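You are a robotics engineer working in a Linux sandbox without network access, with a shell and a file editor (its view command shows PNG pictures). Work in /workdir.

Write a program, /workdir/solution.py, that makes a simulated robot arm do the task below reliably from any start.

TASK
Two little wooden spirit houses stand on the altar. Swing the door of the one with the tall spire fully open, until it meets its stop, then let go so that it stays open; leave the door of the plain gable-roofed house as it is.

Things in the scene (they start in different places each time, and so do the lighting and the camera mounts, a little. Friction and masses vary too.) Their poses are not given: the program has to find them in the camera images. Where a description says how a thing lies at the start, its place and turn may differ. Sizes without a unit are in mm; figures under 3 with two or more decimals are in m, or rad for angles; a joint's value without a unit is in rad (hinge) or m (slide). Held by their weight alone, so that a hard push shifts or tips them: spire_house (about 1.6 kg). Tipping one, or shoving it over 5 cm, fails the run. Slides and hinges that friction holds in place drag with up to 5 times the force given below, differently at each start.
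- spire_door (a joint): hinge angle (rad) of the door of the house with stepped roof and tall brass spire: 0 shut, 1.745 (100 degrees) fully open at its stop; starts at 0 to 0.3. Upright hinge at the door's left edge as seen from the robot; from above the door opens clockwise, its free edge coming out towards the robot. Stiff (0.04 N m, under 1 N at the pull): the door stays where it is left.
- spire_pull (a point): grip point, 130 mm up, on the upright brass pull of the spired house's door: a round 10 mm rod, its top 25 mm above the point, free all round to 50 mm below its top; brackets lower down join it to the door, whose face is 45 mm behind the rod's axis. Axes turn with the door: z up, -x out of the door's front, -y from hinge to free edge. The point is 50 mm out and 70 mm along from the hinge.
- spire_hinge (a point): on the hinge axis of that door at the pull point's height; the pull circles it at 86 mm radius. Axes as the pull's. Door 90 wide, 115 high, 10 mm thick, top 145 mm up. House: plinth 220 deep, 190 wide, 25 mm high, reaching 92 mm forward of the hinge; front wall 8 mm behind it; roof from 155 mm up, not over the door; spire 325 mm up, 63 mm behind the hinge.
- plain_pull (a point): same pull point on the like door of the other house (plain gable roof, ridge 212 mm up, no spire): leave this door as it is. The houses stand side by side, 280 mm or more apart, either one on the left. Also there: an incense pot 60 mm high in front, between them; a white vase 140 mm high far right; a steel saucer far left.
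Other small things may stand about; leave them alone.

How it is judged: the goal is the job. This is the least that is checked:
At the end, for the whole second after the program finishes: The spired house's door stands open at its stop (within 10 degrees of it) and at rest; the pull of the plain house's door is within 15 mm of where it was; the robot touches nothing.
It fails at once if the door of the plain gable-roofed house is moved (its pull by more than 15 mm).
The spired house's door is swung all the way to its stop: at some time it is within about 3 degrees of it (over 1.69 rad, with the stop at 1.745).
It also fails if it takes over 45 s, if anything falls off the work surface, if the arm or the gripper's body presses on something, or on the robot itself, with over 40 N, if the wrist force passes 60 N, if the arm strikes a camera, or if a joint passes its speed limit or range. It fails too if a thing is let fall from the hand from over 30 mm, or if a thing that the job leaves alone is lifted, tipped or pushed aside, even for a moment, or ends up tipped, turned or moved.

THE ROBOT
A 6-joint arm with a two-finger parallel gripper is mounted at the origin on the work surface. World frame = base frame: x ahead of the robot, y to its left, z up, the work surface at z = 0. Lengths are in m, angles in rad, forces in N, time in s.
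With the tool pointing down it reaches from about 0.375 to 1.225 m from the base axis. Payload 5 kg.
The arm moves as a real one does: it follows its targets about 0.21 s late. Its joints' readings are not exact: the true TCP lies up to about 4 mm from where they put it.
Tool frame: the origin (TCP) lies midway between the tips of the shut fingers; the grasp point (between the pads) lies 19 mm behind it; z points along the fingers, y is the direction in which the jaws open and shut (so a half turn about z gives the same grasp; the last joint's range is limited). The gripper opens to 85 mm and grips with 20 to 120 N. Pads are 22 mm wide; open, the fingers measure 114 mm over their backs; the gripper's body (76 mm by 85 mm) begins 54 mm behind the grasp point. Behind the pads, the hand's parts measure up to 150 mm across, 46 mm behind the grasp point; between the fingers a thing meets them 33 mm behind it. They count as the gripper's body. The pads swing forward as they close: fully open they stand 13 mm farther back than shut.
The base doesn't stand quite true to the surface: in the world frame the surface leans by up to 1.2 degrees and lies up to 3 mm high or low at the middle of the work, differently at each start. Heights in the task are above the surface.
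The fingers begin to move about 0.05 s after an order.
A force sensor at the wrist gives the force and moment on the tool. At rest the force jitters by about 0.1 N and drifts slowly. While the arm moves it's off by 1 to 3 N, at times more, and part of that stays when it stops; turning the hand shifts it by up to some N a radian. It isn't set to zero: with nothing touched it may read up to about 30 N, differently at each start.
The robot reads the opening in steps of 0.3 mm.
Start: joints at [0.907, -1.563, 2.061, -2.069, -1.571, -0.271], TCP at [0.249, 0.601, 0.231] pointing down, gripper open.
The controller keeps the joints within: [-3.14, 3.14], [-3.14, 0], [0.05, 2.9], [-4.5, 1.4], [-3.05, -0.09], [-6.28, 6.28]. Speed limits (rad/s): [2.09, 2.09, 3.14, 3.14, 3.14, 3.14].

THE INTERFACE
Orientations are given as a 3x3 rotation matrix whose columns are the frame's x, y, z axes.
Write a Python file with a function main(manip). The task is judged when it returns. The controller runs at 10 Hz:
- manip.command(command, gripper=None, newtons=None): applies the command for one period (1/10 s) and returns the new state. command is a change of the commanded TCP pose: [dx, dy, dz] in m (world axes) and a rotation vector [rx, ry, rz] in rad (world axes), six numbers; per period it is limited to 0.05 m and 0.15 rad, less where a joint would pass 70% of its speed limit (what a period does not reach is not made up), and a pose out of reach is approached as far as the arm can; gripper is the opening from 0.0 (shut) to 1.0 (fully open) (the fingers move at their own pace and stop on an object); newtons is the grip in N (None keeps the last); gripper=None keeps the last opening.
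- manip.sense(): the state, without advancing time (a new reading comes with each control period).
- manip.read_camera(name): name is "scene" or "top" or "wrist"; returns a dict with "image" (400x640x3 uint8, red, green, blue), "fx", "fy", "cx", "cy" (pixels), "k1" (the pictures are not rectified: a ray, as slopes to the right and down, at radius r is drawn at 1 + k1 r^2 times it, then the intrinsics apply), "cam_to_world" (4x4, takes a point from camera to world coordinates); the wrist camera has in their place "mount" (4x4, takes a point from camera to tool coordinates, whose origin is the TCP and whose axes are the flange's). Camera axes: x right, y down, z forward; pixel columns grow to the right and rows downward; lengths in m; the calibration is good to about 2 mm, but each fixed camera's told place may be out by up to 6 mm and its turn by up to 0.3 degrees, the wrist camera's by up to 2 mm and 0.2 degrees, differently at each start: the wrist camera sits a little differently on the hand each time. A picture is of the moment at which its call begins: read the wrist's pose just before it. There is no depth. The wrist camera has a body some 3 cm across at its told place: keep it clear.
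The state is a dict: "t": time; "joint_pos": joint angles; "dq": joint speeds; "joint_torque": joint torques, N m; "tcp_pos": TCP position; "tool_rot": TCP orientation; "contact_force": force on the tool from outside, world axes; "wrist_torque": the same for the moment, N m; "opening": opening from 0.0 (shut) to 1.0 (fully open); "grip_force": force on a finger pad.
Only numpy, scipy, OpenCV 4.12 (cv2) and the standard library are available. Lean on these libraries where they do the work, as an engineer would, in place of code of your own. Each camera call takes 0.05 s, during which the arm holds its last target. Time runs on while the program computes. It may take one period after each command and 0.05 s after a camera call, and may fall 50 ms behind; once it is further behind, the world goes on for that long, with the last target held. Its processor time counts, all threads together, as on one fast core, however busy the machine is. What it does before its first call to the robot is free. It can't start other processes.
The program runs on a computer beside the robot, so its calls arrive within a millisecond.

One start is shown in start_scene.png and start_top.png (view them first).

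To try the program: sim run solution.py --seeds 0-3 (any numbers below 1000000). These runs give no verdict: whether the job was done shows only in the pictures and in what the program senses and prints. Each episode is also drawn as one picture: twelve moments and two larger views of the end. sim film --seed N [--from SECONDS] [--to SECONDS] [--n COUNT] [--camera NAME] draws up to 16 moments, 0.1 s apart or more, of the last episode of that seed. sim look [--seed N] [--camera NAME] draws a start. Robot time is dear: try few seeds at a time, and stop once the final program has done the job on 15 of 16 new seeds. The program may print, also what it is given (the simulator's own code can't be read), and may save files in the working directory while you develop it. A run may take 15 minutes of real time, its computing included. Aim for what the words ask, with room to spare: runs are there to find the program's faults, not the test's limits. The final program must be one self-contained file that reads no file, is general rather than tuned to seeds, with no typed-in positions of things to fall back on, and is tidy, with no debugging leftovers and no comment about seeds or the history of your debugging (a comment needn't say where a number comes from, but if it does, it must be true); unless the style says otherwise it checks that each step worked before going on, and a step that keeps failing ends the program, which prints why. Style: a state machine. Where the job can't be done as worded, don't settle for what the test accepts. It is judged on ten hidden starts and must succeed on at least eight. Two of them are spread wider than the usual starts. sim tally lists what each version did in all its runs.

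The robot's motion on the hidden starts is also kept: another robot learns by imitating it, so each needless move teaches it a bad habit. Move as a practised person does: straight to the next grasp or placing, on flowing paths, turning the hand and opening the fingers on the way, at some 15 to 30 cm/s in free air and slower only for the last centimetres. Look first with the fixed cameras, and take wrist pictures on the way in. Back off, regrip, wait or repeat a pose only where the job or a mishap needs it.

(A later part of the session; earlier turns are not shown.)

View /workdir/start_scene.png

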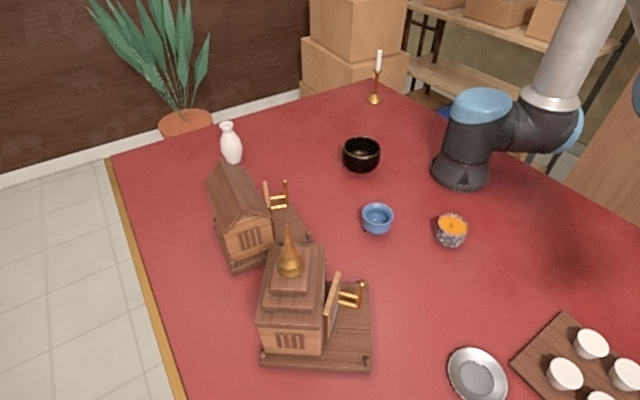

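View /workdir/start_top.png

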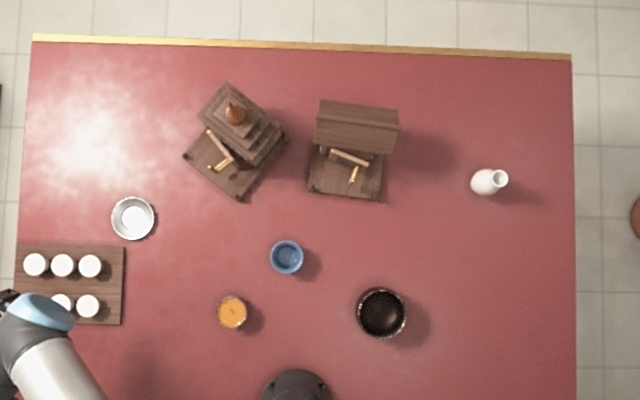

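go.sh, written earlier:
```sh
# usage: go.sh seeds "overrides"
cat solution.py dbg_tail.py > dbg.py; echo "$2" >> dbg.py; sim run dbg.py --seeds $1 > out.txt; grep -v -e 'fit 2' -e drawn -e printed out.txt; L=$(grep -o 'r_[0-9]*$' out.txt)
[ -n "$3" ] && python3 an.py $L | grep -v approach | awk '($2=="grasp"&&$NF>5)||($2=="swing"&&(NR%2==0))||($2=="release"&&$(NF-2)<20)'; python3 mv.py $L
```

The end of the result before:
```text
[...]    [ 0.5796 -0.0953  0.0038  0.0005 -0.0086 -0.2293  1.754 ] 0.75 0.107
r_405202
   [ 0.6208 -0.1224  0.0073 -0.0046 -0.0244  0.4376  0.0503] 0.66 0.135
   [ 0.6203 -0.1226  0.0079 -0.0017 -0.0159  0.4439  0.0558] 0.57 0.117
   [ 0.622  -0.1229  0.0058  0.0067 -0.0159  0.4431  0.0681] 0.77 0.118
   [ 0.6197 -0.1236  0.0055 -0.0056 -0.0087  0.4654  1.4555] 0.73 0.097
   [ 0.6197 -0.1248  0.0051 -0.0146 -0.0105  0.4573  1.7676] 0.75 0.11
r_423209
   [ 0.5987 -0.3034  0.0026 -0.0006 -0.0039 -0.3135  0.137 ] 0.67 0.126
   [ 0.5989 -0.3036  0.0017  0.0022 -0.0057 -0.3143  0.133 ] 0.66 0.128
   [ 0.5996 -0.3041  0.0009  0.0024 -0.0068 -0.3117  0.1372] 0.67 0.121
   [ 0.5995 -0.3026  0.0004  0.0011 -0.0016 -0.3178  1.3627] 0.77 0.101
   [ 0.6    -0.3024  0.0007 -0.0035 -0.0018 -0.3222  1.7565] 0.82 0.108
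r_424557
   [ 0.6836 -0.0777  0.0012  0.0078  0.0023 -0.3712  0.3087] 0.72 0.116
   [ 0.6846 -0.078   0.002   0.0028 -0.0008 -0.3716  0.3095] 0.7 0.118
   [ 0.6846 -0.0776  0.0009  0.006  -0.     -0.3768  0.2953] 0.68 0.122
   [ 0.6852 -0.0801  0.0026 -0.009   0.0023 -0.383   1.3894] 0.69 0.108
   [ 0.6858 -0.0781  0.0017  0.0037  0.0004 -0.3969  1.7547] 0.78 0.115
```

```bash
cd /workdir; sed -n '1,85p' solution.py; sed -n '/^# -* motion/,$p' solution.py; awk 'length>104{print FILENAME": "FNR}' solution.py
```

```bash
cd /workdir; cat > summ.py <<'E'
import sys,pickle
from solution import *
for f in sys.argv[1:]:
    rec,shots,H=pickle.load(open(f'data/{f}.pkl','rb'));h=H[1][1]
    sw=[r[3] for r in rec if r[0]=='swing'];M=[(s['wrist_torque']+np.cross(s['tcp_pos']-h[:3],s['contact_force']))[2] for s in sw]
    ap=[r[3] for r in rec if r[0]=='approach'];P=np.array([s['tcp_pos'] for s in ap])
    print(f,'last moments',np.round(np.array(M[-7:])-M[-7],2),'min radius %.2f'%np.linalg.norm(P[:,:2],axis=1).min())
E
echo 'python3 summ.py $L' >> go.sh; bash go.sh 200-205 ""
```

```text
"""Swing the door of the spired spirit house open to its stop and let go.

A wireframe of the house is fitted to picture edges, first in the fixed cameras and then in
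wrist pictures taken on the way in. The hand comes down on the pull, carries it round the
hinge, feels for the stop, lets go and rises, and a last picture confirms the door's angle.

States: LOCATE -> APPROACH -> GRASP -> SWING -> RELEASE -> VERIFY, and BACK_OFF after a mishap.
"""
from collections import namedtuple

import cv2
import numpy as np
from scipy.interpolate import BPoly
from scipy.optimize import least_squares
from scipy.spatial.transform import Rotation

cv2.setNumThreads(1)

MM = 1e-3
PERIOD = 0.1
UP = np.array([0.0, 0.0, 1.0])

# House frame: origin on the surface under the hinge, x into the house, y to its left, z up.
# Door parts are given with the door shut. Boxes are pairs of opposite corners.
HOUSE_BOXES = MM * np.array([
    [[-92, -141, 0], [128, 49, 25]],      # plinth
    [[8, -121, 25], [118, 29, 155]],      # walls
    [[8, -130, 155], [118, 38, 173]],     # roof steps
    [[21, -110, 173], [106, 18, 192]],
    [[34, -90, 192], [93, -2, 211]]])
SPIRE_BOX = MM * np.array([[38, -71, 211], [88, -21, 290]])
SPIRE_BULB = MM * np.array([63, -46, 245])
DOOR_BOX = MM * np.array([[-5, -90, 30], [5, 0, 145]])
DOOR_RODS = [                             # ends and radius: the pull and its two brackets
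    (MM * np.array([-50, -70, 65]), MM * np.array([-50, -70, 150]), 5 * MM),
    (MM * np.array([-44, -70, 101]), MM * np.array([-8, -70, 101]), 4 * MM),
    (MM * np.array([-44, -70, 66]), MM * np.array([-8, -70, 66]), 4 * MM)]
DOOR_TOP = MM * np.array([                # lines on the door's top and to either side of it
    np.linspace([x, -10, 145], [x, -85, 145], 12) for x in (0, -9, 9)])
PULL_TCP = MM * np.array([-50, -70, 127])  # fingertips' place when holding the pull
DOOR_STOP = 1.745

# A house pose is [x, y, z, roll, pitch, yaw, door angle].
ROLL, PITCH, YAW, DOOR = 3, 4, 5, 6
FIXED_SPREAD = np.array([0.01, 0.01, 0.005, 0.005, 0.005, 0.05, 0.01])
WRIST_SPREAD = np.array([0.005, 0.005, 0.005, 0.01, 0.01, 0.03, 0.05])
MIN_FIT = 0.45                # share of the wireframe that must lie on picture edges
FINGER_ROW = 232              # the fingers fill the wrist picture below this row

OPENING = 0.4
STROKE = 85 * MM
GRIP_NEWTONS = 50
HAND_YAW = np.radians(35)     # relative to the door: keeps camera and hand clear of the roof
TRAVEL_HEIGHT = 0.30
TRAVEL_RADIUS = 0.58          # the path bows out towards this, away from the arm's inner limit
HOVER = 55 * MM               # above PULL_TCP, where the fingertips clear the pull's top
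CLEAR_HEIGHT = 80 * MM        # above PULL_TCP, where the hand ends
CRUISE = 0.28
ACCELERATION = 0.6
LOOK_HEIGHTS = (0.135, 0.105, 0.07)   # wrist pictures, by height above PULL_TCP
BUMP_NEWTONS = 10

SWING_RATE = 1.4
SWING_ACCELERATION = 3.0
CREEP_RATE = 0.14
CORNER_CUT = 0.01             # share of an arc's radius that the lagging arm loses, per rate squared
PRESS_NEWTONS = 15            # downward on the pull, so that the house grips the surface
PRESS_GAIN = 0.02 * MM        # per newton and period
LEAN = 2 * MM                 # the hand eases outward by this much under the press
TWIST = 1.05                  # hand turn per door turn: the pull creeps round in the pads
JAM_NEWTONS = 40
CHECK_ANGLE = 1.58            # where a wrist picture checks that the door has come along
MAX_LEAD = 0.2                # of the hand's angle over the door's
CREEP_ZONE = 0.04             # the swing is down to a creep this far before the expected stop
OVERTRAVEL = 0.08             # and goes no further than this beyond it
STOP_MOMENT = 0.1             # rise in the moment about the hinge that marks the stop
OPEN_ENOUGH = DOOR_STOP - 0.035
MAX_TRIES = 3


class StepFailed(Exception):
    """A step cannot be completed; the message says why."""


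# ---------------------------------------------------------------- house geometry
# ---------------------------------------------------------------- motion

def hand_rot(yaw):
    """Tool pointing down, with its x axis (the camera's side) at the given heading."""
    return rot_z(yaw) @ np.diag([1.0, -1.0, -1.0])


def ease(u):
    u = min(u, 1.0)
    return u * u * (3 - 2 * u)


class Arm:
    """The robot, driven by absolute targets."""

    def __init__(self, manip):
        self.manip = manip
        self.state = manip.sense()
        self.take_pose_as_target()

    def take_pose_as_target(self):
        self.pos, self.rot = np.array(self.state["tcp_pos"]), np.array(self.state["tool_rot"])

    def step(self, pos=None, rot=None, opening=None, newtons=None):
        pos = self.pos if pos is None else pos
        rot = self.rot if rot is None else rot
        turn = Rotation.from_matrix(rot @ self.rot.T).as_rotvec()
        self.state = self.manip.command(np.r_[pos - self.pos, turn], gripper=opening, newtons=newtons)
        self.pos, self.rot = pos, rot

    def wait_for(self, condition, periods, opening=None):
        for _ in range(periods):
            self.step(opening=opening)
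            if condition():
                return True
        return False

    def rise_to(self, height):
        start = self.pos
        for u in np.linspace(0, 1, 8)[1:]:
            self.step(start + UP * (height - start[2]) * ease(u))

    def open_fingers(self):
        return self.wait_for(lambda: self.state["opening"] > 0.6 * OPENING, 10, OPENING)

    def gap(self):
        return self.state["opening"] * STROKE

    def force(self):
        return np.array(self.state["contact_force"])

    def lag(self):
        return np.linalg.norm(self.pos - self.state["tcp_pos"])

    def fixed_view(self, name):
        shot = self.manip.read_camera(name)
        return View(shot, np.array(shot["cam_to_world"]))

    def wrist_view(self):
        state = self.manip.sense()
        shot = self.manip.read_camera("wrist")
        tool = np.eye(4)
        tool[:3, :3], tool[:3, 3] = state["tool_rot"], state["tcp_pos"]
        return View(shot, tool @ shot["mount"], FINGER_ROW)


def approach_path(start, goal, front):
    """Points and arc lengths of a path that arches in from the house's front and ends upright."""
    hover = goal + HOVER * UP
    controls = np.array([start, start + 0.35 * (hover - start), hover + 0.04 * front, hover])
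    if np.linalg.norm(hover - start) > 0.1:
        controls[1, :2] *= max(1.0, TRAVEL_RADIUS / np.linalg.norm(controls[1, :2]))
        controls[1:3, 2] = TRAVEL_HEIGHT
    else:
        controls[1:3] = hover
    points = np.vstack([BPoly(controls[:, None], [0, 1])(np.linspace(0, 1, 100)), goal])
    return points, np.r_[0, np.cumsum(np.linalg.norm(np.diff(points, axis=0), axis=1))]


# ---------------------------------------------------------------- the task

class Task:
    """The state machine: each state is a method that returns the next one, or None when done."""

    def __init__(self, manip):
        self.arm = Arm(manip)
        self.house = None
        self.free_force = None    # the wrist's reading with nothing touched
        self.failures = {}

    def run(self):
        state = self.locate
        while state:
            state = state()

    def retry(self, reason, state):
        self.failures[reason] = self.failures.get(reason, 0) + 1
        if self.failures[reason] >= MAX_TRIES:
            raise StepFailed(reason)
        print(f"Trying again: {reason}.")
        return state

    def look(self):
        """Update the house's pose from a wrist picture; say whether the picture fitted."""
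        view = self.arm.wrist_view()
        pose, fit = search_near(view, self.house, [0.0])
        if fit < MIN_FIT:
            pose, fit = search_near(view, self.house, np.arange(-0.4, 0.11, 0.05))
        if fit >= MIN_FIT:
            self.house = pose
        return fit >= MIN_FIT

    def pull(self):
        return to_world(self.house, PULL_TCP, True)

    def load(self):
        return self.arm.force() - self.free_force

    def locate(self):
        self.house, fit = find_house(self.arm.fixed_view("top"), self.arm.fixed_view("scene"))
        if fit < MIN_FIT:
            return self.retry("the spired house was not found", self.locate)
        return self.approach

    def approach(self):
        """One sweep to the pull; wrist pictures correct its end on the way down."""
        arm, goal, start_rot = self.arm, self.pull(), self.arm.rot
        points, lengths = approach_path(arm.pos, goal, -house_rot(self.house)[:, 0])
        yaw = self.house[YAW] - self.house[DOOR] + HAND_YAW
        turn = Rotation.from_matrix(hand_rot(yaw) @ start_rot.T).as_rotvec()
        looks, seen = list(LOOK_HEIGHTS), False
        travelled, speed, correction = 0.0, 0.0, np.zeros(3)
        while travelled < lengths[-1]:
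            left = lengths[-1] - travelled
            speed = min(CRUISE, speed + ACCELERATION * PERIOD, 0.035 + 1.2 * left)
            travelled = min(lengths[-1], travelled + speed * PERIOD)
            correction += 0.4 * (self.pull() - goal - correction)
            on_path = np.array([np.interp(travelled, lengths, column) for column in points.T])
            share = ease(travelled / max(lengths[-1] - 0.15, 0.5 * lengths[-1]))
            arm.step(on_path + correction, Rotation.from_rotvec(share * turn).as_matrix() @ start_rot,
                     OPENING)

            offset = arm.state["tcp_pos"] - self.pull()
            if looks and offset[2] < looks[0] and np.linalg.norm(offset[:2]) < 0.11:
                looks.pop(0)
                seen = self.look() or seen
            if lengths[-1] - travelled > HOVER - 10 * MM:
                self.free_force = arm.force()
            elif not seen:
                return self.retry("the wrist camera did not find the house", self.back_off)
            elif np.linalg.norm(self.load()) > BUMP_NEWTONS:
                return self.retry("the hand bumped into something above the pull", self.back_off)
        return self.grasp

    def grasp(self):
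        arm = self.arm
        self.free_force = arm.force()
        arm.step(self.pull(), opening=0.0, newtons=GRIP_NEWTONS)
        held = arm.wait_for(lambda: arm.state["grip_force"] > 0.4 * GRIP_NEWTONS, 10)
        if not (held and 6 * MM < arm.gap() < 14 * MM):
            return self.retry("the fingers did not close on the pull", self.back_off)
        return self.swing

    def swing(self):
        """Turn hand and door as one about the hinge, slowing to a creep to meet the stop.

        A stiff door would otherwise turn the whole house: the firm grip keeps the hinge in
        its place and a light press keeps the house from sliding.
        """
        arm, start = self.arm, self.house[DOOR]
        hinge, axis = self.house[:3], house_rot(self.house)[:, 2]
        centre = hinge + axis * ((arm.pos - hinge) @ axis)
        lever, start_rot = arm.pos - centre, arm.rot
        angle, stop, rate, sink, checked, moments = start, DOOR_STOP, 0.0, 0.0, False, []
        while angle < stop + OVERTRAVEL:
            to_creep = max(0.0, stop - CREEP_ZONE - angle)
            rate = min(SWING_RATE, rate + SWING_ACCELERATION * PERIOD, CREEP_RATE + 3.5 * to_creep)
            angle += rate * PERIOD
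            sink += PRESS_GAIN * (PRESS_NEWTONS - self.load()[2])
            radial = Rotation.from_rotvec((start - angle) * axis).apply(lever)
            outward = CORNER_CUT * rate ** 2 * radial + LEAN * ease((angle - start) / 0.4) * unit(radial)
            turn = Rotation.from_rotvec(TWIST * (start - angle) * axis).as_matrix()
            arm.step(centre + radial + outward - sink * UP, turn @ start_rot)

            if arm.gap() < 3 * MM:
                return self.retry("the pull slipped from the fingers", self.back_off)
            if np.linalg.norm(self.load()) > JAM_NEWTONS:
                return self.retry("the door resisted too much", self.back_off)
            moments.append(axis @ (arm.state["wrist_torque"] + np.cross(radial, arm.force())))
            if to_creep == 0 and moments[-1] - np.median(moments[-6:]) > STOP_MOMENT:
                break
            if not checked and angle > CHECK_ANGLE:
                checked = True
                turned = Rotation.from_matrix(start_rot @ np.transpose(arm.state["tool_rot"]))
                if self.look():
                    lead = start + turned.as_rotvec() @ axis / TWIST - self.house[DOOR]
                    if abs(lead) > MAX_LEAD:
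                        return self.retry("the door did not follow the hand", self.back_off)
                    stop += lead
        return self.release

    def release(self):
        if not self.arm.open_fingers():
            return self.retry("the fingers did not open", self.release)
        self.arm.rise_to(self.pull()[2] + CLEAR_HEIGHT)
        self.arm.wait_for(lambda: self.arm.lag() < 5 * MM, 5)
        return self.verify

    def verify(self):
        if not self.look():
            return self.retry("the door's angle could not be seen", self.verify)
        if self.house[DOOR] < OPEN_ENOUGH:
            return self.retry("the door is short of its stop", self.approach)
        print(f"The door stands open at {np.degrees(self.house[DOOR]):.0f} degrees.")
        return None

    def back_off(self):
        """After a mishap: let go, rise clear and find the door again."""
        arm = self.arm
        if not arm.open_fingers():
            return self.retry("the fingers did not open", self.back_off)
        arm.rise_to(self.pull()[2] + CLEAR_HEIGHT)
        arm.wait_for(lambda: np.abs(arm.state["dq"]).max() < 0.01, 8)
        arm.take_pose_as_target()
        if not self.look():
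            return self.retry("the house was lost from sight", self.back_off)
        return self.approach


def main(manip):
    try:
        Task(manip).run()
    except StepFailed as failure:
        print(f"Stopped: {failure}.")
solution.py: 496
```

```text
seed 200: ran (9.04 s, 0.59 s of it while the program computed)
  peaks (forces smoothed over 0.04 s; joint_speed as a share of its limit): {'wrist_N': 23.79, 'joint_speed': 0.53}
    
       fit [ 0.5592  0.2526 -0.0024 -0.0006 -0.0019 -0.0439  0.1463] 0.73 [0.4967 0.1934 0.1245]  locate end t=0.31
       fit [ 0.5678  0.2548  0.0013  0.0049 -0.0086 -0.0597  0.1237] 0.68 [0.5048 0.1945 0.1275]
       fit [ 0.5676  0.2559  0.0018  0.0027 -0.0104 -0.0603  0.1241] 0.78 [0.5043 0.1959 0.128 ]
       fit [ 0.5683  0.2561  0.001   0.0034 -0.0175 -0.061   0.1259] 0.69 [0.5039 0.1962 0.1267]  approach end t=3.91  grasp end t=4.21
       fit [ 0.5668  0.258   0.001   0.0023 -0.0055 -0.07    1.3651] 0.76 [0.49   0.2978 0.1277]  swing end t=6.42  release end t=7.52
       fit [ 0.5677  0.2575  0.004  -0.0027 -0.0062 -0.063   1.7483] 0.71 [0.5108 0.3231 0.1305]The door stands open at 100 degrees.
      verify end t=7.64log r_419536
seed 201: ran (8.68 s, 0.53 s of it while the program computed)
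  peaks (forces smoothed over 0.04 s; joint_speed as a share of its limit): {'wrist_N': 25.63, 'joint_speed': 0.52}
    
       fit [ 0.5719  0.2812 -0.0025  0.001  -0.0007 -0.2114  0.2967] 0.8 [0.494  0.2442 0.1244]  locate end t=0.32
       fit [ 0.5721  0.2786  0.0057 -0.0034 -0.0039 -0.2246  0.2932] 0.71 [0.4935 0.2429 0.1326]
       fit [ 0.5725  0.2781  0.0043  0.0046 -0.0042 -0.2245  0.2977] 0.85 [0.4937 0.2418 0.1308]
       fit [ 0.5735  0.2782  0.0044  0.0032 -0.01   -0.2236  0.295 ] 0.74 [0.4941 0.2418 0.1305]  approach end t=3.67  grasp end t=3.97
       fit [ 0.5724  0.2798  0.0038  0.004  -0.0017 -0.2244  1.413 ] 0.85 [0.5056 0.3338 0.1309]  swing end t=6.07  release end t=7.17
       fit [ 0.5722  0.2809  0.0041  0.0087 -0.0037 -0.2319  1.7456] 0.78 [0.5272 0.3534 0.1316]The door stands open at 100 degrees.
      verify end t=7.28log r_423963
seed 202: ran (9.06 s, 0.61 s of it while the program computed)
  peaks (forces smoothed over 0.04 s; joint_speed as a share of its limit): {'wrist_N': 25.84, 'joint_speed': 0.54}
    
       fit [ 0.5493  0.2474 -0.0022  0.     -0.0002  0.0683  0.2426] 0.74 [0.4879 0.1871 0.1247]  locate end t=0.31
       fit [0.547  0.2489 0.0049 0.0051 0.0006 0.076  0.276 ] 0.71 [0.4842 0.1896 0.1317]
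       fit [ 0.5487  0.25    0.0052  0.006  -0.0019  0.0599  0.2695] 0.65 [0.4849 0.1911 0.1317]
       fit [0.5474 0.247  0.0028 0.0039 0.0049 0.0721 0.2721] 0.66 [0.4851 0.1879 0.1299]  approach end t=3.92  grasp end t=4.22
       fit [ 0.5492  0.2496  0.0034 -0.0033 -0.0008  0.078   1.368 ] 0.85 [0.468  0.2787 0.1302]  swing end t=6.43  release end t=7.53
       fit [ 0.5494  0.25    0.0027 -0.0017 -0.      0.0747  1.7599] 0.75 [0.4856 0.3078 0.1296]The door stands open at 101 degrees.
      verify end t=7.66log r_438728
seed 203: ran (8.96 s, 0.61 s of it while the program computed)
  peaks (forces smoothed over 0.04 s; joint_speed as a share of its limit): {'wrist_N': 21.78, 'joint_speed': 0.54}
    
       fit [ 0.5299  0.2313  0.002  -0.0003 -0.0001  0.125   0.2975] 0.76 [0.4686 0.1709 0.129 ]  locate end t=0.30
       fit [ 0.5336  0.2241  0.0046 -0.0032 -0.006   0.1008  0.2677] 0.74 [0.4719 0.1637 0.1314]
       fit [ 0.5348  0.2238  0.0029 -0.0013 -0.0071  0.0981  0.2664] 0.73 [0.4728 0.1633 0.1295]
       fit [ 0.5357  0.2241  0.002   0.0018 -0.0116  0.1024  0.27  ] 0.78 [0.4732 0.1632 0.1282]  approach end t=3.92  grasp end t=4.22
       fit [ 0.5337  0.2253  0.0001 -0.0045 -0.0004  0.093   1.3589] 0.77 [0.4519 0.2525 0.127 ]  swing end t=6.34  release end t=7.44
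       fit [ 0.5342  0.2252  0.0003 -0.0082 -0.0024  0.1055  1.7569] 0.71 [0.4682 0.2817 0.1267]The door stands open at 101 degrees.
      verify end t=7.56log r_445549
seed 204: ran (8.5 s, 0.55 s of it while the program computed)
  peaks (forces smoothed over 0.04 s; joint_speed as a share of its limit): {'wrist_N': 20.2, 'joint_speed': 0.52}
    
       fit [ 0.5826  0.3951 -0.0015  0.0001  0.     -0.0026  0.2106] 0.74 [0.5189 0.3372 0.1254]  locate end t=0.28
       fit [ 0.5787  0.3985  0.0078  0.0079 -0.0012  0.0049  0.2421] 0.69 [0.5135 0.3412 0.1343]
       fit [ 0.5792  0.398   0.0074  0.0061 -0.002   0.0032  0.2392] 0.73 [0.5139 0.3409 0.134 ]
       fit [ 0.5799  0.3981  0.0078  0.0016 -0.0062 -0.0069  0.2197] 0.7 [0.5146 0.3409 0.1343]  approach end t=3.58  grasp end t=3.88
       fit [ 0.579   0.3993  0.0086  0.0014 -0.0043 -0.002   1.3589] 0.76 [0.4996 0.4334 0.1353]  swing end t=5.88  release end t=6.98
       fit [0.5778 0.4005 0.0092 0.0054 0.0016 0.0025 1.7464] 0.83 [0.5177 0.4611 0.1366]The door stands open at 100 degrees.
      verify end t=7.10log r_417152
seed 205: ran (9.28 s, 0.53 s of it while the program computed)
  peaks (forces smoothed over 0.04 s; joint_speed as a share of its limit): {'wrist_N': 20.81, 'joint_speed': 0.53}
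    
       fit [ 0.6395  0.1078 -0.0018  0.0002 -0.0003 -0.1653  0.2993] 0.74 [0.5634 0.0676 0.1252]  locate end t=0.27
       fit [ 0.6401  0.1053  0.0075  0.0023 -0.0059 -0.1745  0.2932] 0.69 [0.5632 0.0651 0.1339]
       fit [ 0.6402  0.1042  0.0069  0.0027 -0.0046 -0.1739  0.3018] 0.74 [0.5631 0.0645 0.1334]
       fit [ 0.6415  0.1043  0.0068 -0.0009 -0.0081 -0.1718  0.3002] 0.65 [0.5641 0.0648 0.1332]  approach end t=4.35  grasp end t=4.65
       fit [ 0.6396  0.1035  0.0058 -0.0044  0.0003 -0.1761  1.4363] 0.79 [0.5718 0.1569 0.1326]  swing end t=6.66  release end t=7.76
       fit [ 0.6385  0.1046  0.0063 -0.0007 -0.     -0.1781  1.7545] 0.83 [0.5907 0.1762 0.1333]The door stands open at 101 degrees.
      verify end t=7.88log r_436414
6 run
r_419536 house moved mm,mm,deg [ 1.3 -0.4 -0.9]
r_423963 house moved mm,mm,deg [ 0.7  0.3 -0.5]
r_438728 house moved mm,mm,deg [ 0.9 -0.3 -0.7]
r_445549 house moved mm,mm,deg [ 1.3 -0.3 -0.8]
r_417152 house moved mm,mm,deg [-0.2  0.3 -0.4]
r_436414 house moved mm,mm,deg [ 0.1  0.6 -0.6]
r_419536 last moments [ 0.   -0.    0.02  0.01  0.01  0.01  0.42] min radius 0.51
r_423963 last moments [0.   0.09 0.06 0.11 0.11 0.05 0.46] min radius 0.53
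r_438728 last moments [0.   0.03 0.01 0.   0.03 0.01 0.3 ] min radius 0.50
r_445549 last moments [ 0.   -0.05 -0.01  0.02  0.02  0.04  0.5 ] min radius 0.48
r_417152 last moments [ 0.   -0.01 -0.02 -0.03  0.    0.03  0.4 ] min radius 0.59
r_436414 last moments [ 0.   -0.04 -0.06 -0.02 -0.03 -0.03  0.34] min radius 0.52
```

```bash
cd /workdir; python3 - <<'E'
s=open('solution.py').read()
def rep(a,b,n=1):
    global s
    assert s.count(a)==n,(a,s.count(a))
    s=s.replace(a,b)
def between(a,b,new):
    global s
    i=s.index(a);j=s.index(b,i);s=s[:i]+new+s[j:]
rep('''    def look(self):
        """Update the house's pose from a wrist picture; say whether the picture fitted."""
        view = self.arm.wrist_view()
''','''    def update_house(self, view):
        """Update the house's pose from a wrist picture; say whether the picture fitted.

        On the move this is called one command after the picture, so that the arm need not wait.
        """
''')
between("        looks, seen = list","            if lengths[-1] - travelled > HOVER",'''        turn_length = max(lengths[-1] - 0.15, 0.5 * lengths[-1])
        top_speed = min(CRUISE, TURN_RATE * turn_length / max(np.linalg.norm(turn), 0.01))
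        looks, view, seen = list(LOOK_HEIGHTS), None, False
        travelled, speed, correction = 0.0, 0.0, np.zeros(3)
        while travelled < lengths[-1]:
            left = lengths[-1] - travelled
            speed = min(top_speed, speed + ACCELERATION * PERIOD, LANDING_SPEED + 1.2 * left)
            travelled = min(lengths[-1], travelled + speed * PERIOD)
            correction += 0.4 * (self.pull() - goal - correction)
            on_path = np.array([np.interp(travelled, lengths, column) for column in points.T])
            rot = Rotation.from_rotvec(ease(travelled / turn_length) * turn).as_matrix() @ start_rot
            arm.step(on_path + correction, rot, OPENING)

            offset = arm.state["tcp_pos"] - self.pull()
            if view:
                seen, view = self.update_house(view) or seen, None
            elif looks and offset[2] < looks[0] and np.linalg.norm(offset[:2]) < LOOK_RADIUS:
                looks.pop(0)
                view = arm.wrist_view()
''')
rep("ACCELERATION = 0.6\n","ACCELERATION = 0.6\nLANDING_SPEED = 0.035\nTURN_RATE = 0.95              # of the hand, on average, on the way to the pull\n")
rep("BUMP_NEWTONS = 10","LOOK_RADIUS = 0.11            # and only this near to the pull, seen from above\nBUMP_NEWTONS = 10")
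rep("(0.135, 0.105, 0.07)","(0.135, 0.105, 0.075)")
rep('''        angle, stop, rate, sink, checked, moments = start, DOOR_STOP, 0.0, 0.0, False, []
''','''        angle, stop, rate, sink, moments = start, DOOR_STOP, 0.0, 0.0, []
        view, hand_angle = None, None
''')
rep('''            outward = CORNER_CUT * rate ** 2 * radial + LEAN * ease((angle - start) / 0.4) * unit(radial)
''','''            outward = CORNER_CUT * rate ** 2 * radial + LEAN * ease((angle - start) / 0.4) * unit(radial)
'''.replace("radial + LEAN","radial\n            outward += LEAN"))
between("            if not checked and","        return self.release\n\n    def release",'''
            if view and self.update_house(view):
                lead = hand_angle - self.house[DOOR]
                if abs(lead) > MAX_LEAD:
                    return self.retry("the door did not follow the hand", self.back_off)
                stop += lead
            view = None
            if hand_angle is None and angle > CHECK_ANGLE:
                turned = Rotation.from_matrix(start_rot @ np.transpose(arm.state["tool_rot"]))
                hand_angle = start + turned.as_rotvec() @ axis / TWIST
                view = arm.wrist_view()
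''')
rep("CHECK_ANGLE = 1.58","CHECK_ANGLE = 1.52")
rep("not self.look():","not self.update_house(self.arm.wrist_view()):",2)
rep('''        if fit < MIN_FIT:
            return self.retry("the spired''','''        if fit < MIN_FIXED_FIT:
            return self.retry("the spired''')
rep("FINGER_ROW =","MIN_FIXED_FIT = 0.38          # the same in the coarser top picture\nFINGER_ROW =")
open('solution.py','w').write(s)
E
cat >> summ.py <<'E'
    T=np.array([s['t'] for s in ap]);print('   speed cm/s',np.round(np.linalg.norm(np.diff(P,axis=0),axis=1)/np.diff(T)*100).astype(int).tolist())
E
bash go.sh 300-307 "" | grep -v '^ *fit [^a-z]*$'
```

```text
seed 300: ran (9.79 s, 0.24 s of it while the program computed)
  peaks (forces smoothed over 0.04 s; joint_speed as a share of its limit): {'wrist_N': 23.88, 'joint_speed': 0.53}
    
       fit [ 0.6061 -0.0192  0.0008 -0.0001 -0.0013  0.2762  0.1505] 0.75 [ 0.5651 -0.0949  0.1277]  locate end t=0.28
       fit [ 0.6134 -0.0214  0.0054  0.0063 -0.0143  0.2807  0.1663] 0.61 [ 0.5699 -0.0975  0.1313]  approach end t=4.63  grasp end t=4.93
       fit [ 0.611  -0.0197  0.0058  0.0048  0.0008  0.2795  1.2676] 0.78 [ 0.5251 -0.0171  0.1329]  swing end t=7.18  release end t=8.28
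       fit [ 0.611  -0.0203  0.0051 -0.0027 -0.0036  0.2799  1.7629] 0.73 [0.5365 0.0237 0.1317]The door stands open at 101 degrees.
      verify end t=8.39log r_435216
seed 301: ran (9.81 s, 0.26 s of it while the program computed)
  peaks (forces smoothed over 0.04 s; joint_speed as a share of its limit): {'wrist_N': 32.01, 'joint_speed': 0.53}
    
       fit [ 0.5394 -0.1086  0.0013 -0.0009  0.001   0.3984  0.1819] 0.76 [ 0.5058 -0.1876  0.1284]  locate end t=0.30
       fit [ 0.5402 -0.1019 -0.0002 -0.0012  0.0069  0.3789  0.1759] 0.7 [ 0.5062 -0.1804  0.1271]  approach end t=4.85  grasp end t=5.15
       fit [ 0.5403 -0.1035  0.0009 -0.0112 -0.0018  0.3763  1.3031] 0.73 [ 0.4541 -0.1041  0.1277]  swing end t=7.20  release end t=8.30
       fit [ 0.5393 -0.1013  0.0014 -0.0035  0.0042  0.3745  1.7417] 0.74 [ 0.4611 -0.066   0.1286]The door stands open at 100 degrees.
      verify end t=8.41log r_441346
seed 302: ran (10.42 s, 0.27 s of it while the program computed)
  peaks (forces smoothed over 0.04 s; joint_speed as a share of its limit): {'wrist_N': 26.06, 'joint_speed': 0.52}
    
       fit [ 0.6556 -0.2955 -0.0041 -0.0001 -0.0008 -0.1516  0.3291] 0.73 [ 0.5788 -0.3344  0.1228]  locate end t=0.30
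       fit [ 0.6512 -0.2945  0.0046 -0.0002 -0.015  -0.161   0.3015] 0.8 [ 0.5733 -0.3348  0.1304]  approach end t=5.45  grasp end t=5.75
       fit [ 0.6503 -0.2912  0.0019  0.0032 -0.0027 -0.1626  1.2583] 0.82 [ 0.5733 -0.2526  0.1288]  swing end t=7.80  release end t=8.90
       fit [ 0.6509 -0.2913  0.0027 -0.0035 -0.0021 -0.1567  1.7518] 0.76 [ 0.6011 -0.2204  0.1294]The door stands open at 100 degrees.
      verify end t=9.02log r_417213
seed 303: ran (10.02 s, 0.28 s of it while the program computed)
  peaks (forces smoothed over 0.04 s; joint_speed as a share of its limit): {'wrist_N': 18.7, 'joint_speed': 0.54}
    
       fit [ 0.6089 -0.1669 -0.0003 -0.0012 -0.0001 -0.5565  0.1202] 0.74 [ 0.5261 -0.19    0.1267]  locate end t=0.30
       fit [ 0.6063 -0.1706  0.0008  0.0009 -0.0068 -0.5548  0.0904] 0.66 [ 0.5234 -0.1966  0.1273]  approach end t=4.95  grasp end t=5.25
       fit [ 0.6062 -0.1696  0.0014 -0.0032  0.0027 -0.5798  1.2985] 0.79 [ 0.5549 -0.1003  0.1283]  swing end t=7.40  release end t=8.50
       fit [ 0.6059 -0.1699  0.0033 -0.0075  0.0027 -0.5676  1.7467] 0.69 [ 0.5886 -0.0848  0.1297]The door stands open at 100 degrees.
      verify end t=8.62log r_447757
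seed 304: ran (8.59 s, 0.24 s of it while the program computed)
  peaks (forces smoothed over 0.04 s; joint_speed as a share of its limit): {'wrist_N': 21.88, 'joint_speed': 0.54}
    
       fit [ 0.5535  0.258  -0.001   0.0001 -0.0003  0.0582  0.09  ] 0.63 [0.5013 0.1896 0.126 ]  locate end t=0.28
       fit [ 0.5552  0.2556  0.0063  0.0052 -0.0018  0.0443  0.0197] 0.72 [0.5067 0.1837 0.1328]  approach end t=3.62  grasp end t=3.92
       fit [0.5541 0.2544 0.0072 0.0035 0.0031 0.0426 1.3234] 0.71 [0.4731 0.2819 0.1345]  swing end t=5.97  release end t=7.08
       fit [0.552  0.2544 0.0074 0.0009 0.0061 0.0426 1.7453] 0.84 [0.49   0.3131 0.1348]The door stands open at 100 degrees.
      verify end t=7.19log r_425496
seed 305: ran (9.97 s, 0.23 s of it while the program computed)
  peaks (forces smoothed over 0.04 s; joint_speed as a share of its limit): {'wrist_N': 33.39, 'joint_speed': 0.52}
    
       fit [ 0.544  -0.1835 -0.0014  0.0005 -0.0018  0.2688  0.1813] 0.7 [ 0.5    -0.2577  0.1255]  locate end t=0.26
       fit [ 0.5475 -0.1905 -0.0008  0.0033 -0.0026  0.3065  0.2349] 0.6 [ 0.5023 -0.2643  0.1259]  approach end t=5.11  grasp end t=5.41
       fit [ 0.5458 -0.1945 -0.0034 -0.0091 -0.0056  0.3088  1.3785] 0.75 [ 0.4597 -0.1832  0.123 ]  swing end t=7.36  release end t=8.46
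       fit [ 0.544  -0.1931 -0.0019 -0.0047  0.0003  0.3115  1.7545] 0.68 [ 0.4682 -0.1519  0.1249]The door stands open at 101 degrees.
      verify end t=8.57log r_448847
seed 306: ran (9.68 s, 0.23 s of it while the program computed)
  peaks (forces smoothed over 0.04 s; joint_speed as a share of its limit): {'wrist_N': 33.03, 'joint_speed': 0.51}
    
       fit [ 0.6162 -0.0212 -0.0003  0.0012 -0.0007  0.6889  0.1513] 0.69 [ 0.609  -0.1071  0.1265]  locate end t=0.27
       fit [ 0.6212 -0.0251  0.006   0.0127 -0.008   0.69    0.1701] 0.65 [ 0.6115 -0.1123  0.1318]  approach end t=4.72  grasp end t=5.02
       fit [ 0.6177 -0.0253  0.0045  0.0099  0.004   0.685   1.273 ] 0.81 [ 0.5378 -0.057   0.1316]  swing end t=7.07  release end t=8.17
       fit [ 0.6177 -0.0255  0.0064  0.0035 -0.0034  0.6895  1.7447] 0.76 [ 0.5317 -0.0169  0.1331]The door stands open at 100 degrees.
      verify end t=8.28log r_459740
seed 307: ran (9.18 s, 0.23 s of it while the program computed)
  peaks (forces smoothed over 0.04 s; joint_speed as a share of its limit): {'wrist_N': 35.64, 'joint_speed': 0.53}
    
       fit [0.6605 0.1674 0.0001 0.0014 0.0001 0.2742 0.0592] 0.61 [0.6266 0.0882 0.127 ]  locate end t=0.28
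       fit [0.661  0.162  0.0028 0.0093 0.001  0.2746 0.0131] 0.72 [0.6309 0.0803 0.1291]  approach end t=4.12  grasp end t=4.42
       fit [0.6592 0.1599 0.0041 0.0033 0.0018 0.2824 1.287 ] 0.75 [0.5735 0.1641 0.1312]  swing end t=6.58  release end t=7.67
       fit [0.6578 0.16   0.0046 0.0005 0.0001 0.2812 1.7488] 0.72 [0.5831 0.2025 0.1316]The door stands open at 100 degrees.
      verify end t=7.78log r_444757
8 run
r_435216 house moved mm,mm,deg [ 2.2 -0.2 -0.9]
r_441346 house moved mm,mm,deg [-0.5 -0.  -0.3]
r_417213 house moved mm,mm,deg [ 0.6 -1.   0. ]
r_447757 house moved mm,mm,deg [ 2.6 -3.5 -1.3]
r_425496 house moved mm,mm,deg [-0.8  0.7 -0.4]
r_448847 house moved mm,mm,deg [-1.  -0.2 -0.3]
r_459740 house moved mm,mm,deg [ 0.7  0.1 -0.4]
r_444757 house moved mm,mm,deg [ 1.1 -0.4  0.2]
r_435216 last moments [0.   0.05 0.03 0.06 0.07 0.07 0.27] min radius 0.49
   speed cm/s [3, 7, 12, 18, 23, 26, 27, 28, 28, 28, 28, 28, 28, 28, 28, 28, 28, 28, 28, 28, 28, 28, 28, 28, 28, 28, 27, 22, 18, 16, 13, 13, 12, 10, 8, 8, 8, 7, 6, 6, 5]
r_441346 last moments [ 0.   -0.    0.01 -0.01 -0.02 -0.04  0.37] min radius 0.45
   speed cm/s [3, 7, 12, 18, 23, 26, 27, 28, 28, 28, 28, 28, 28, 28, 28, 28, 28, 28, 28, 28, 28, 28, 28, 28, 28, 28, 28, 28, 27, 26, 21, 16, 14, 11, 12, 10, 8, 9, 8, 7, 7, 6, 5]
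r_417213 last moments [ 0.   -0.03  0.01  0.05  0.02  0.06  0.29] min radius 0.48
   speed cm/s [3, 7, 12, 18, 23, 26, 27, 28, 28, 28, 28, 28, 28, 28, 28, 28, 28, 28, 28, 28, 28, 28, 28, 28, 28, 28, 28, 28, 28, 28, 28, 28, 28, 28, 27, 22, 18, 15, 13, 12, 11, 9, 8, 8, 7, 7, 6, 5, 5]
r_447757 last moments [0.   0.03 0.05 0.08 0.11 0.14 0.47] min radius 0.46
   speed cm/s [3, 7, 12, 18, 23, 26, 27, 28, 28, 28, 28, 28, 28, 28, 28, 28, 28, 28, 28, 28, 28, 28, 28, 28, 28, 28, 28, 28, 27, 26, 21, 17, 15, 13, 13, 11, 8, 8, 8, 7, 7, 6, 5, 4]
r_425496 last moments [ 0.   -0.03 -0.09 -0.02 -0.08 -0.06  0.37] min radius 0.51
   speed cm/s [3, 7, 12, 18, 23, 26, 27, 28, 28, 28, 28, 28, 28, 28, 28, 28, 27, 22, 18, 18, 15, 12, 12, 10, 8, 8, 8, 7, 6, 6, 5]
r_448847 last moments [0.   0.09 0.14 0.15 0.21 0.2  0.55] min radius 0.44
   speed cm/s [3, 7, 12, 18, 23, 26, 27, 28, 28, 28, 28, 28, 28, 28, 28, 28, 28, 28, 28, 28, 28, 28, 28, 28, 28, 28, 28, 28, 28, 28, 28, 27, 22, 17, 16, 14, 14, 13, 10, 8, 8, 7, 6, 6, 5, 5]
r_459740 last moments [ 0.    0.01 -0.   -0.02 -0.03 -0.05  0.45] min radius 0.51
   speed cm/s [3, 7, 12, 18, 23, 26, 27, 28, 28, 28, 28, 28, 28, 28, 28, 28, 28, 28, 28, 28, 28, 28, 28, 28, 28, 28, 28, 27, 23, 18, 16, 13, 13, 12, 10, 8, 8, 8, 7, 7, 6, 5]
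r_444757 last moments [0.   0.03 0.03 0.05 0.07 0.06 0.58] min radius 0.55
   speed cm/s [3, 7, 12, 18, 23, 26, 27, 28, 28, 28, 28, 28, 28, 28, 28, 28, 28, 28, 28, 28, 28, 27, 23, 19, 19, 17, 13, 12, 10, 8, 9, 8, 8, 7, 6, 5]
```

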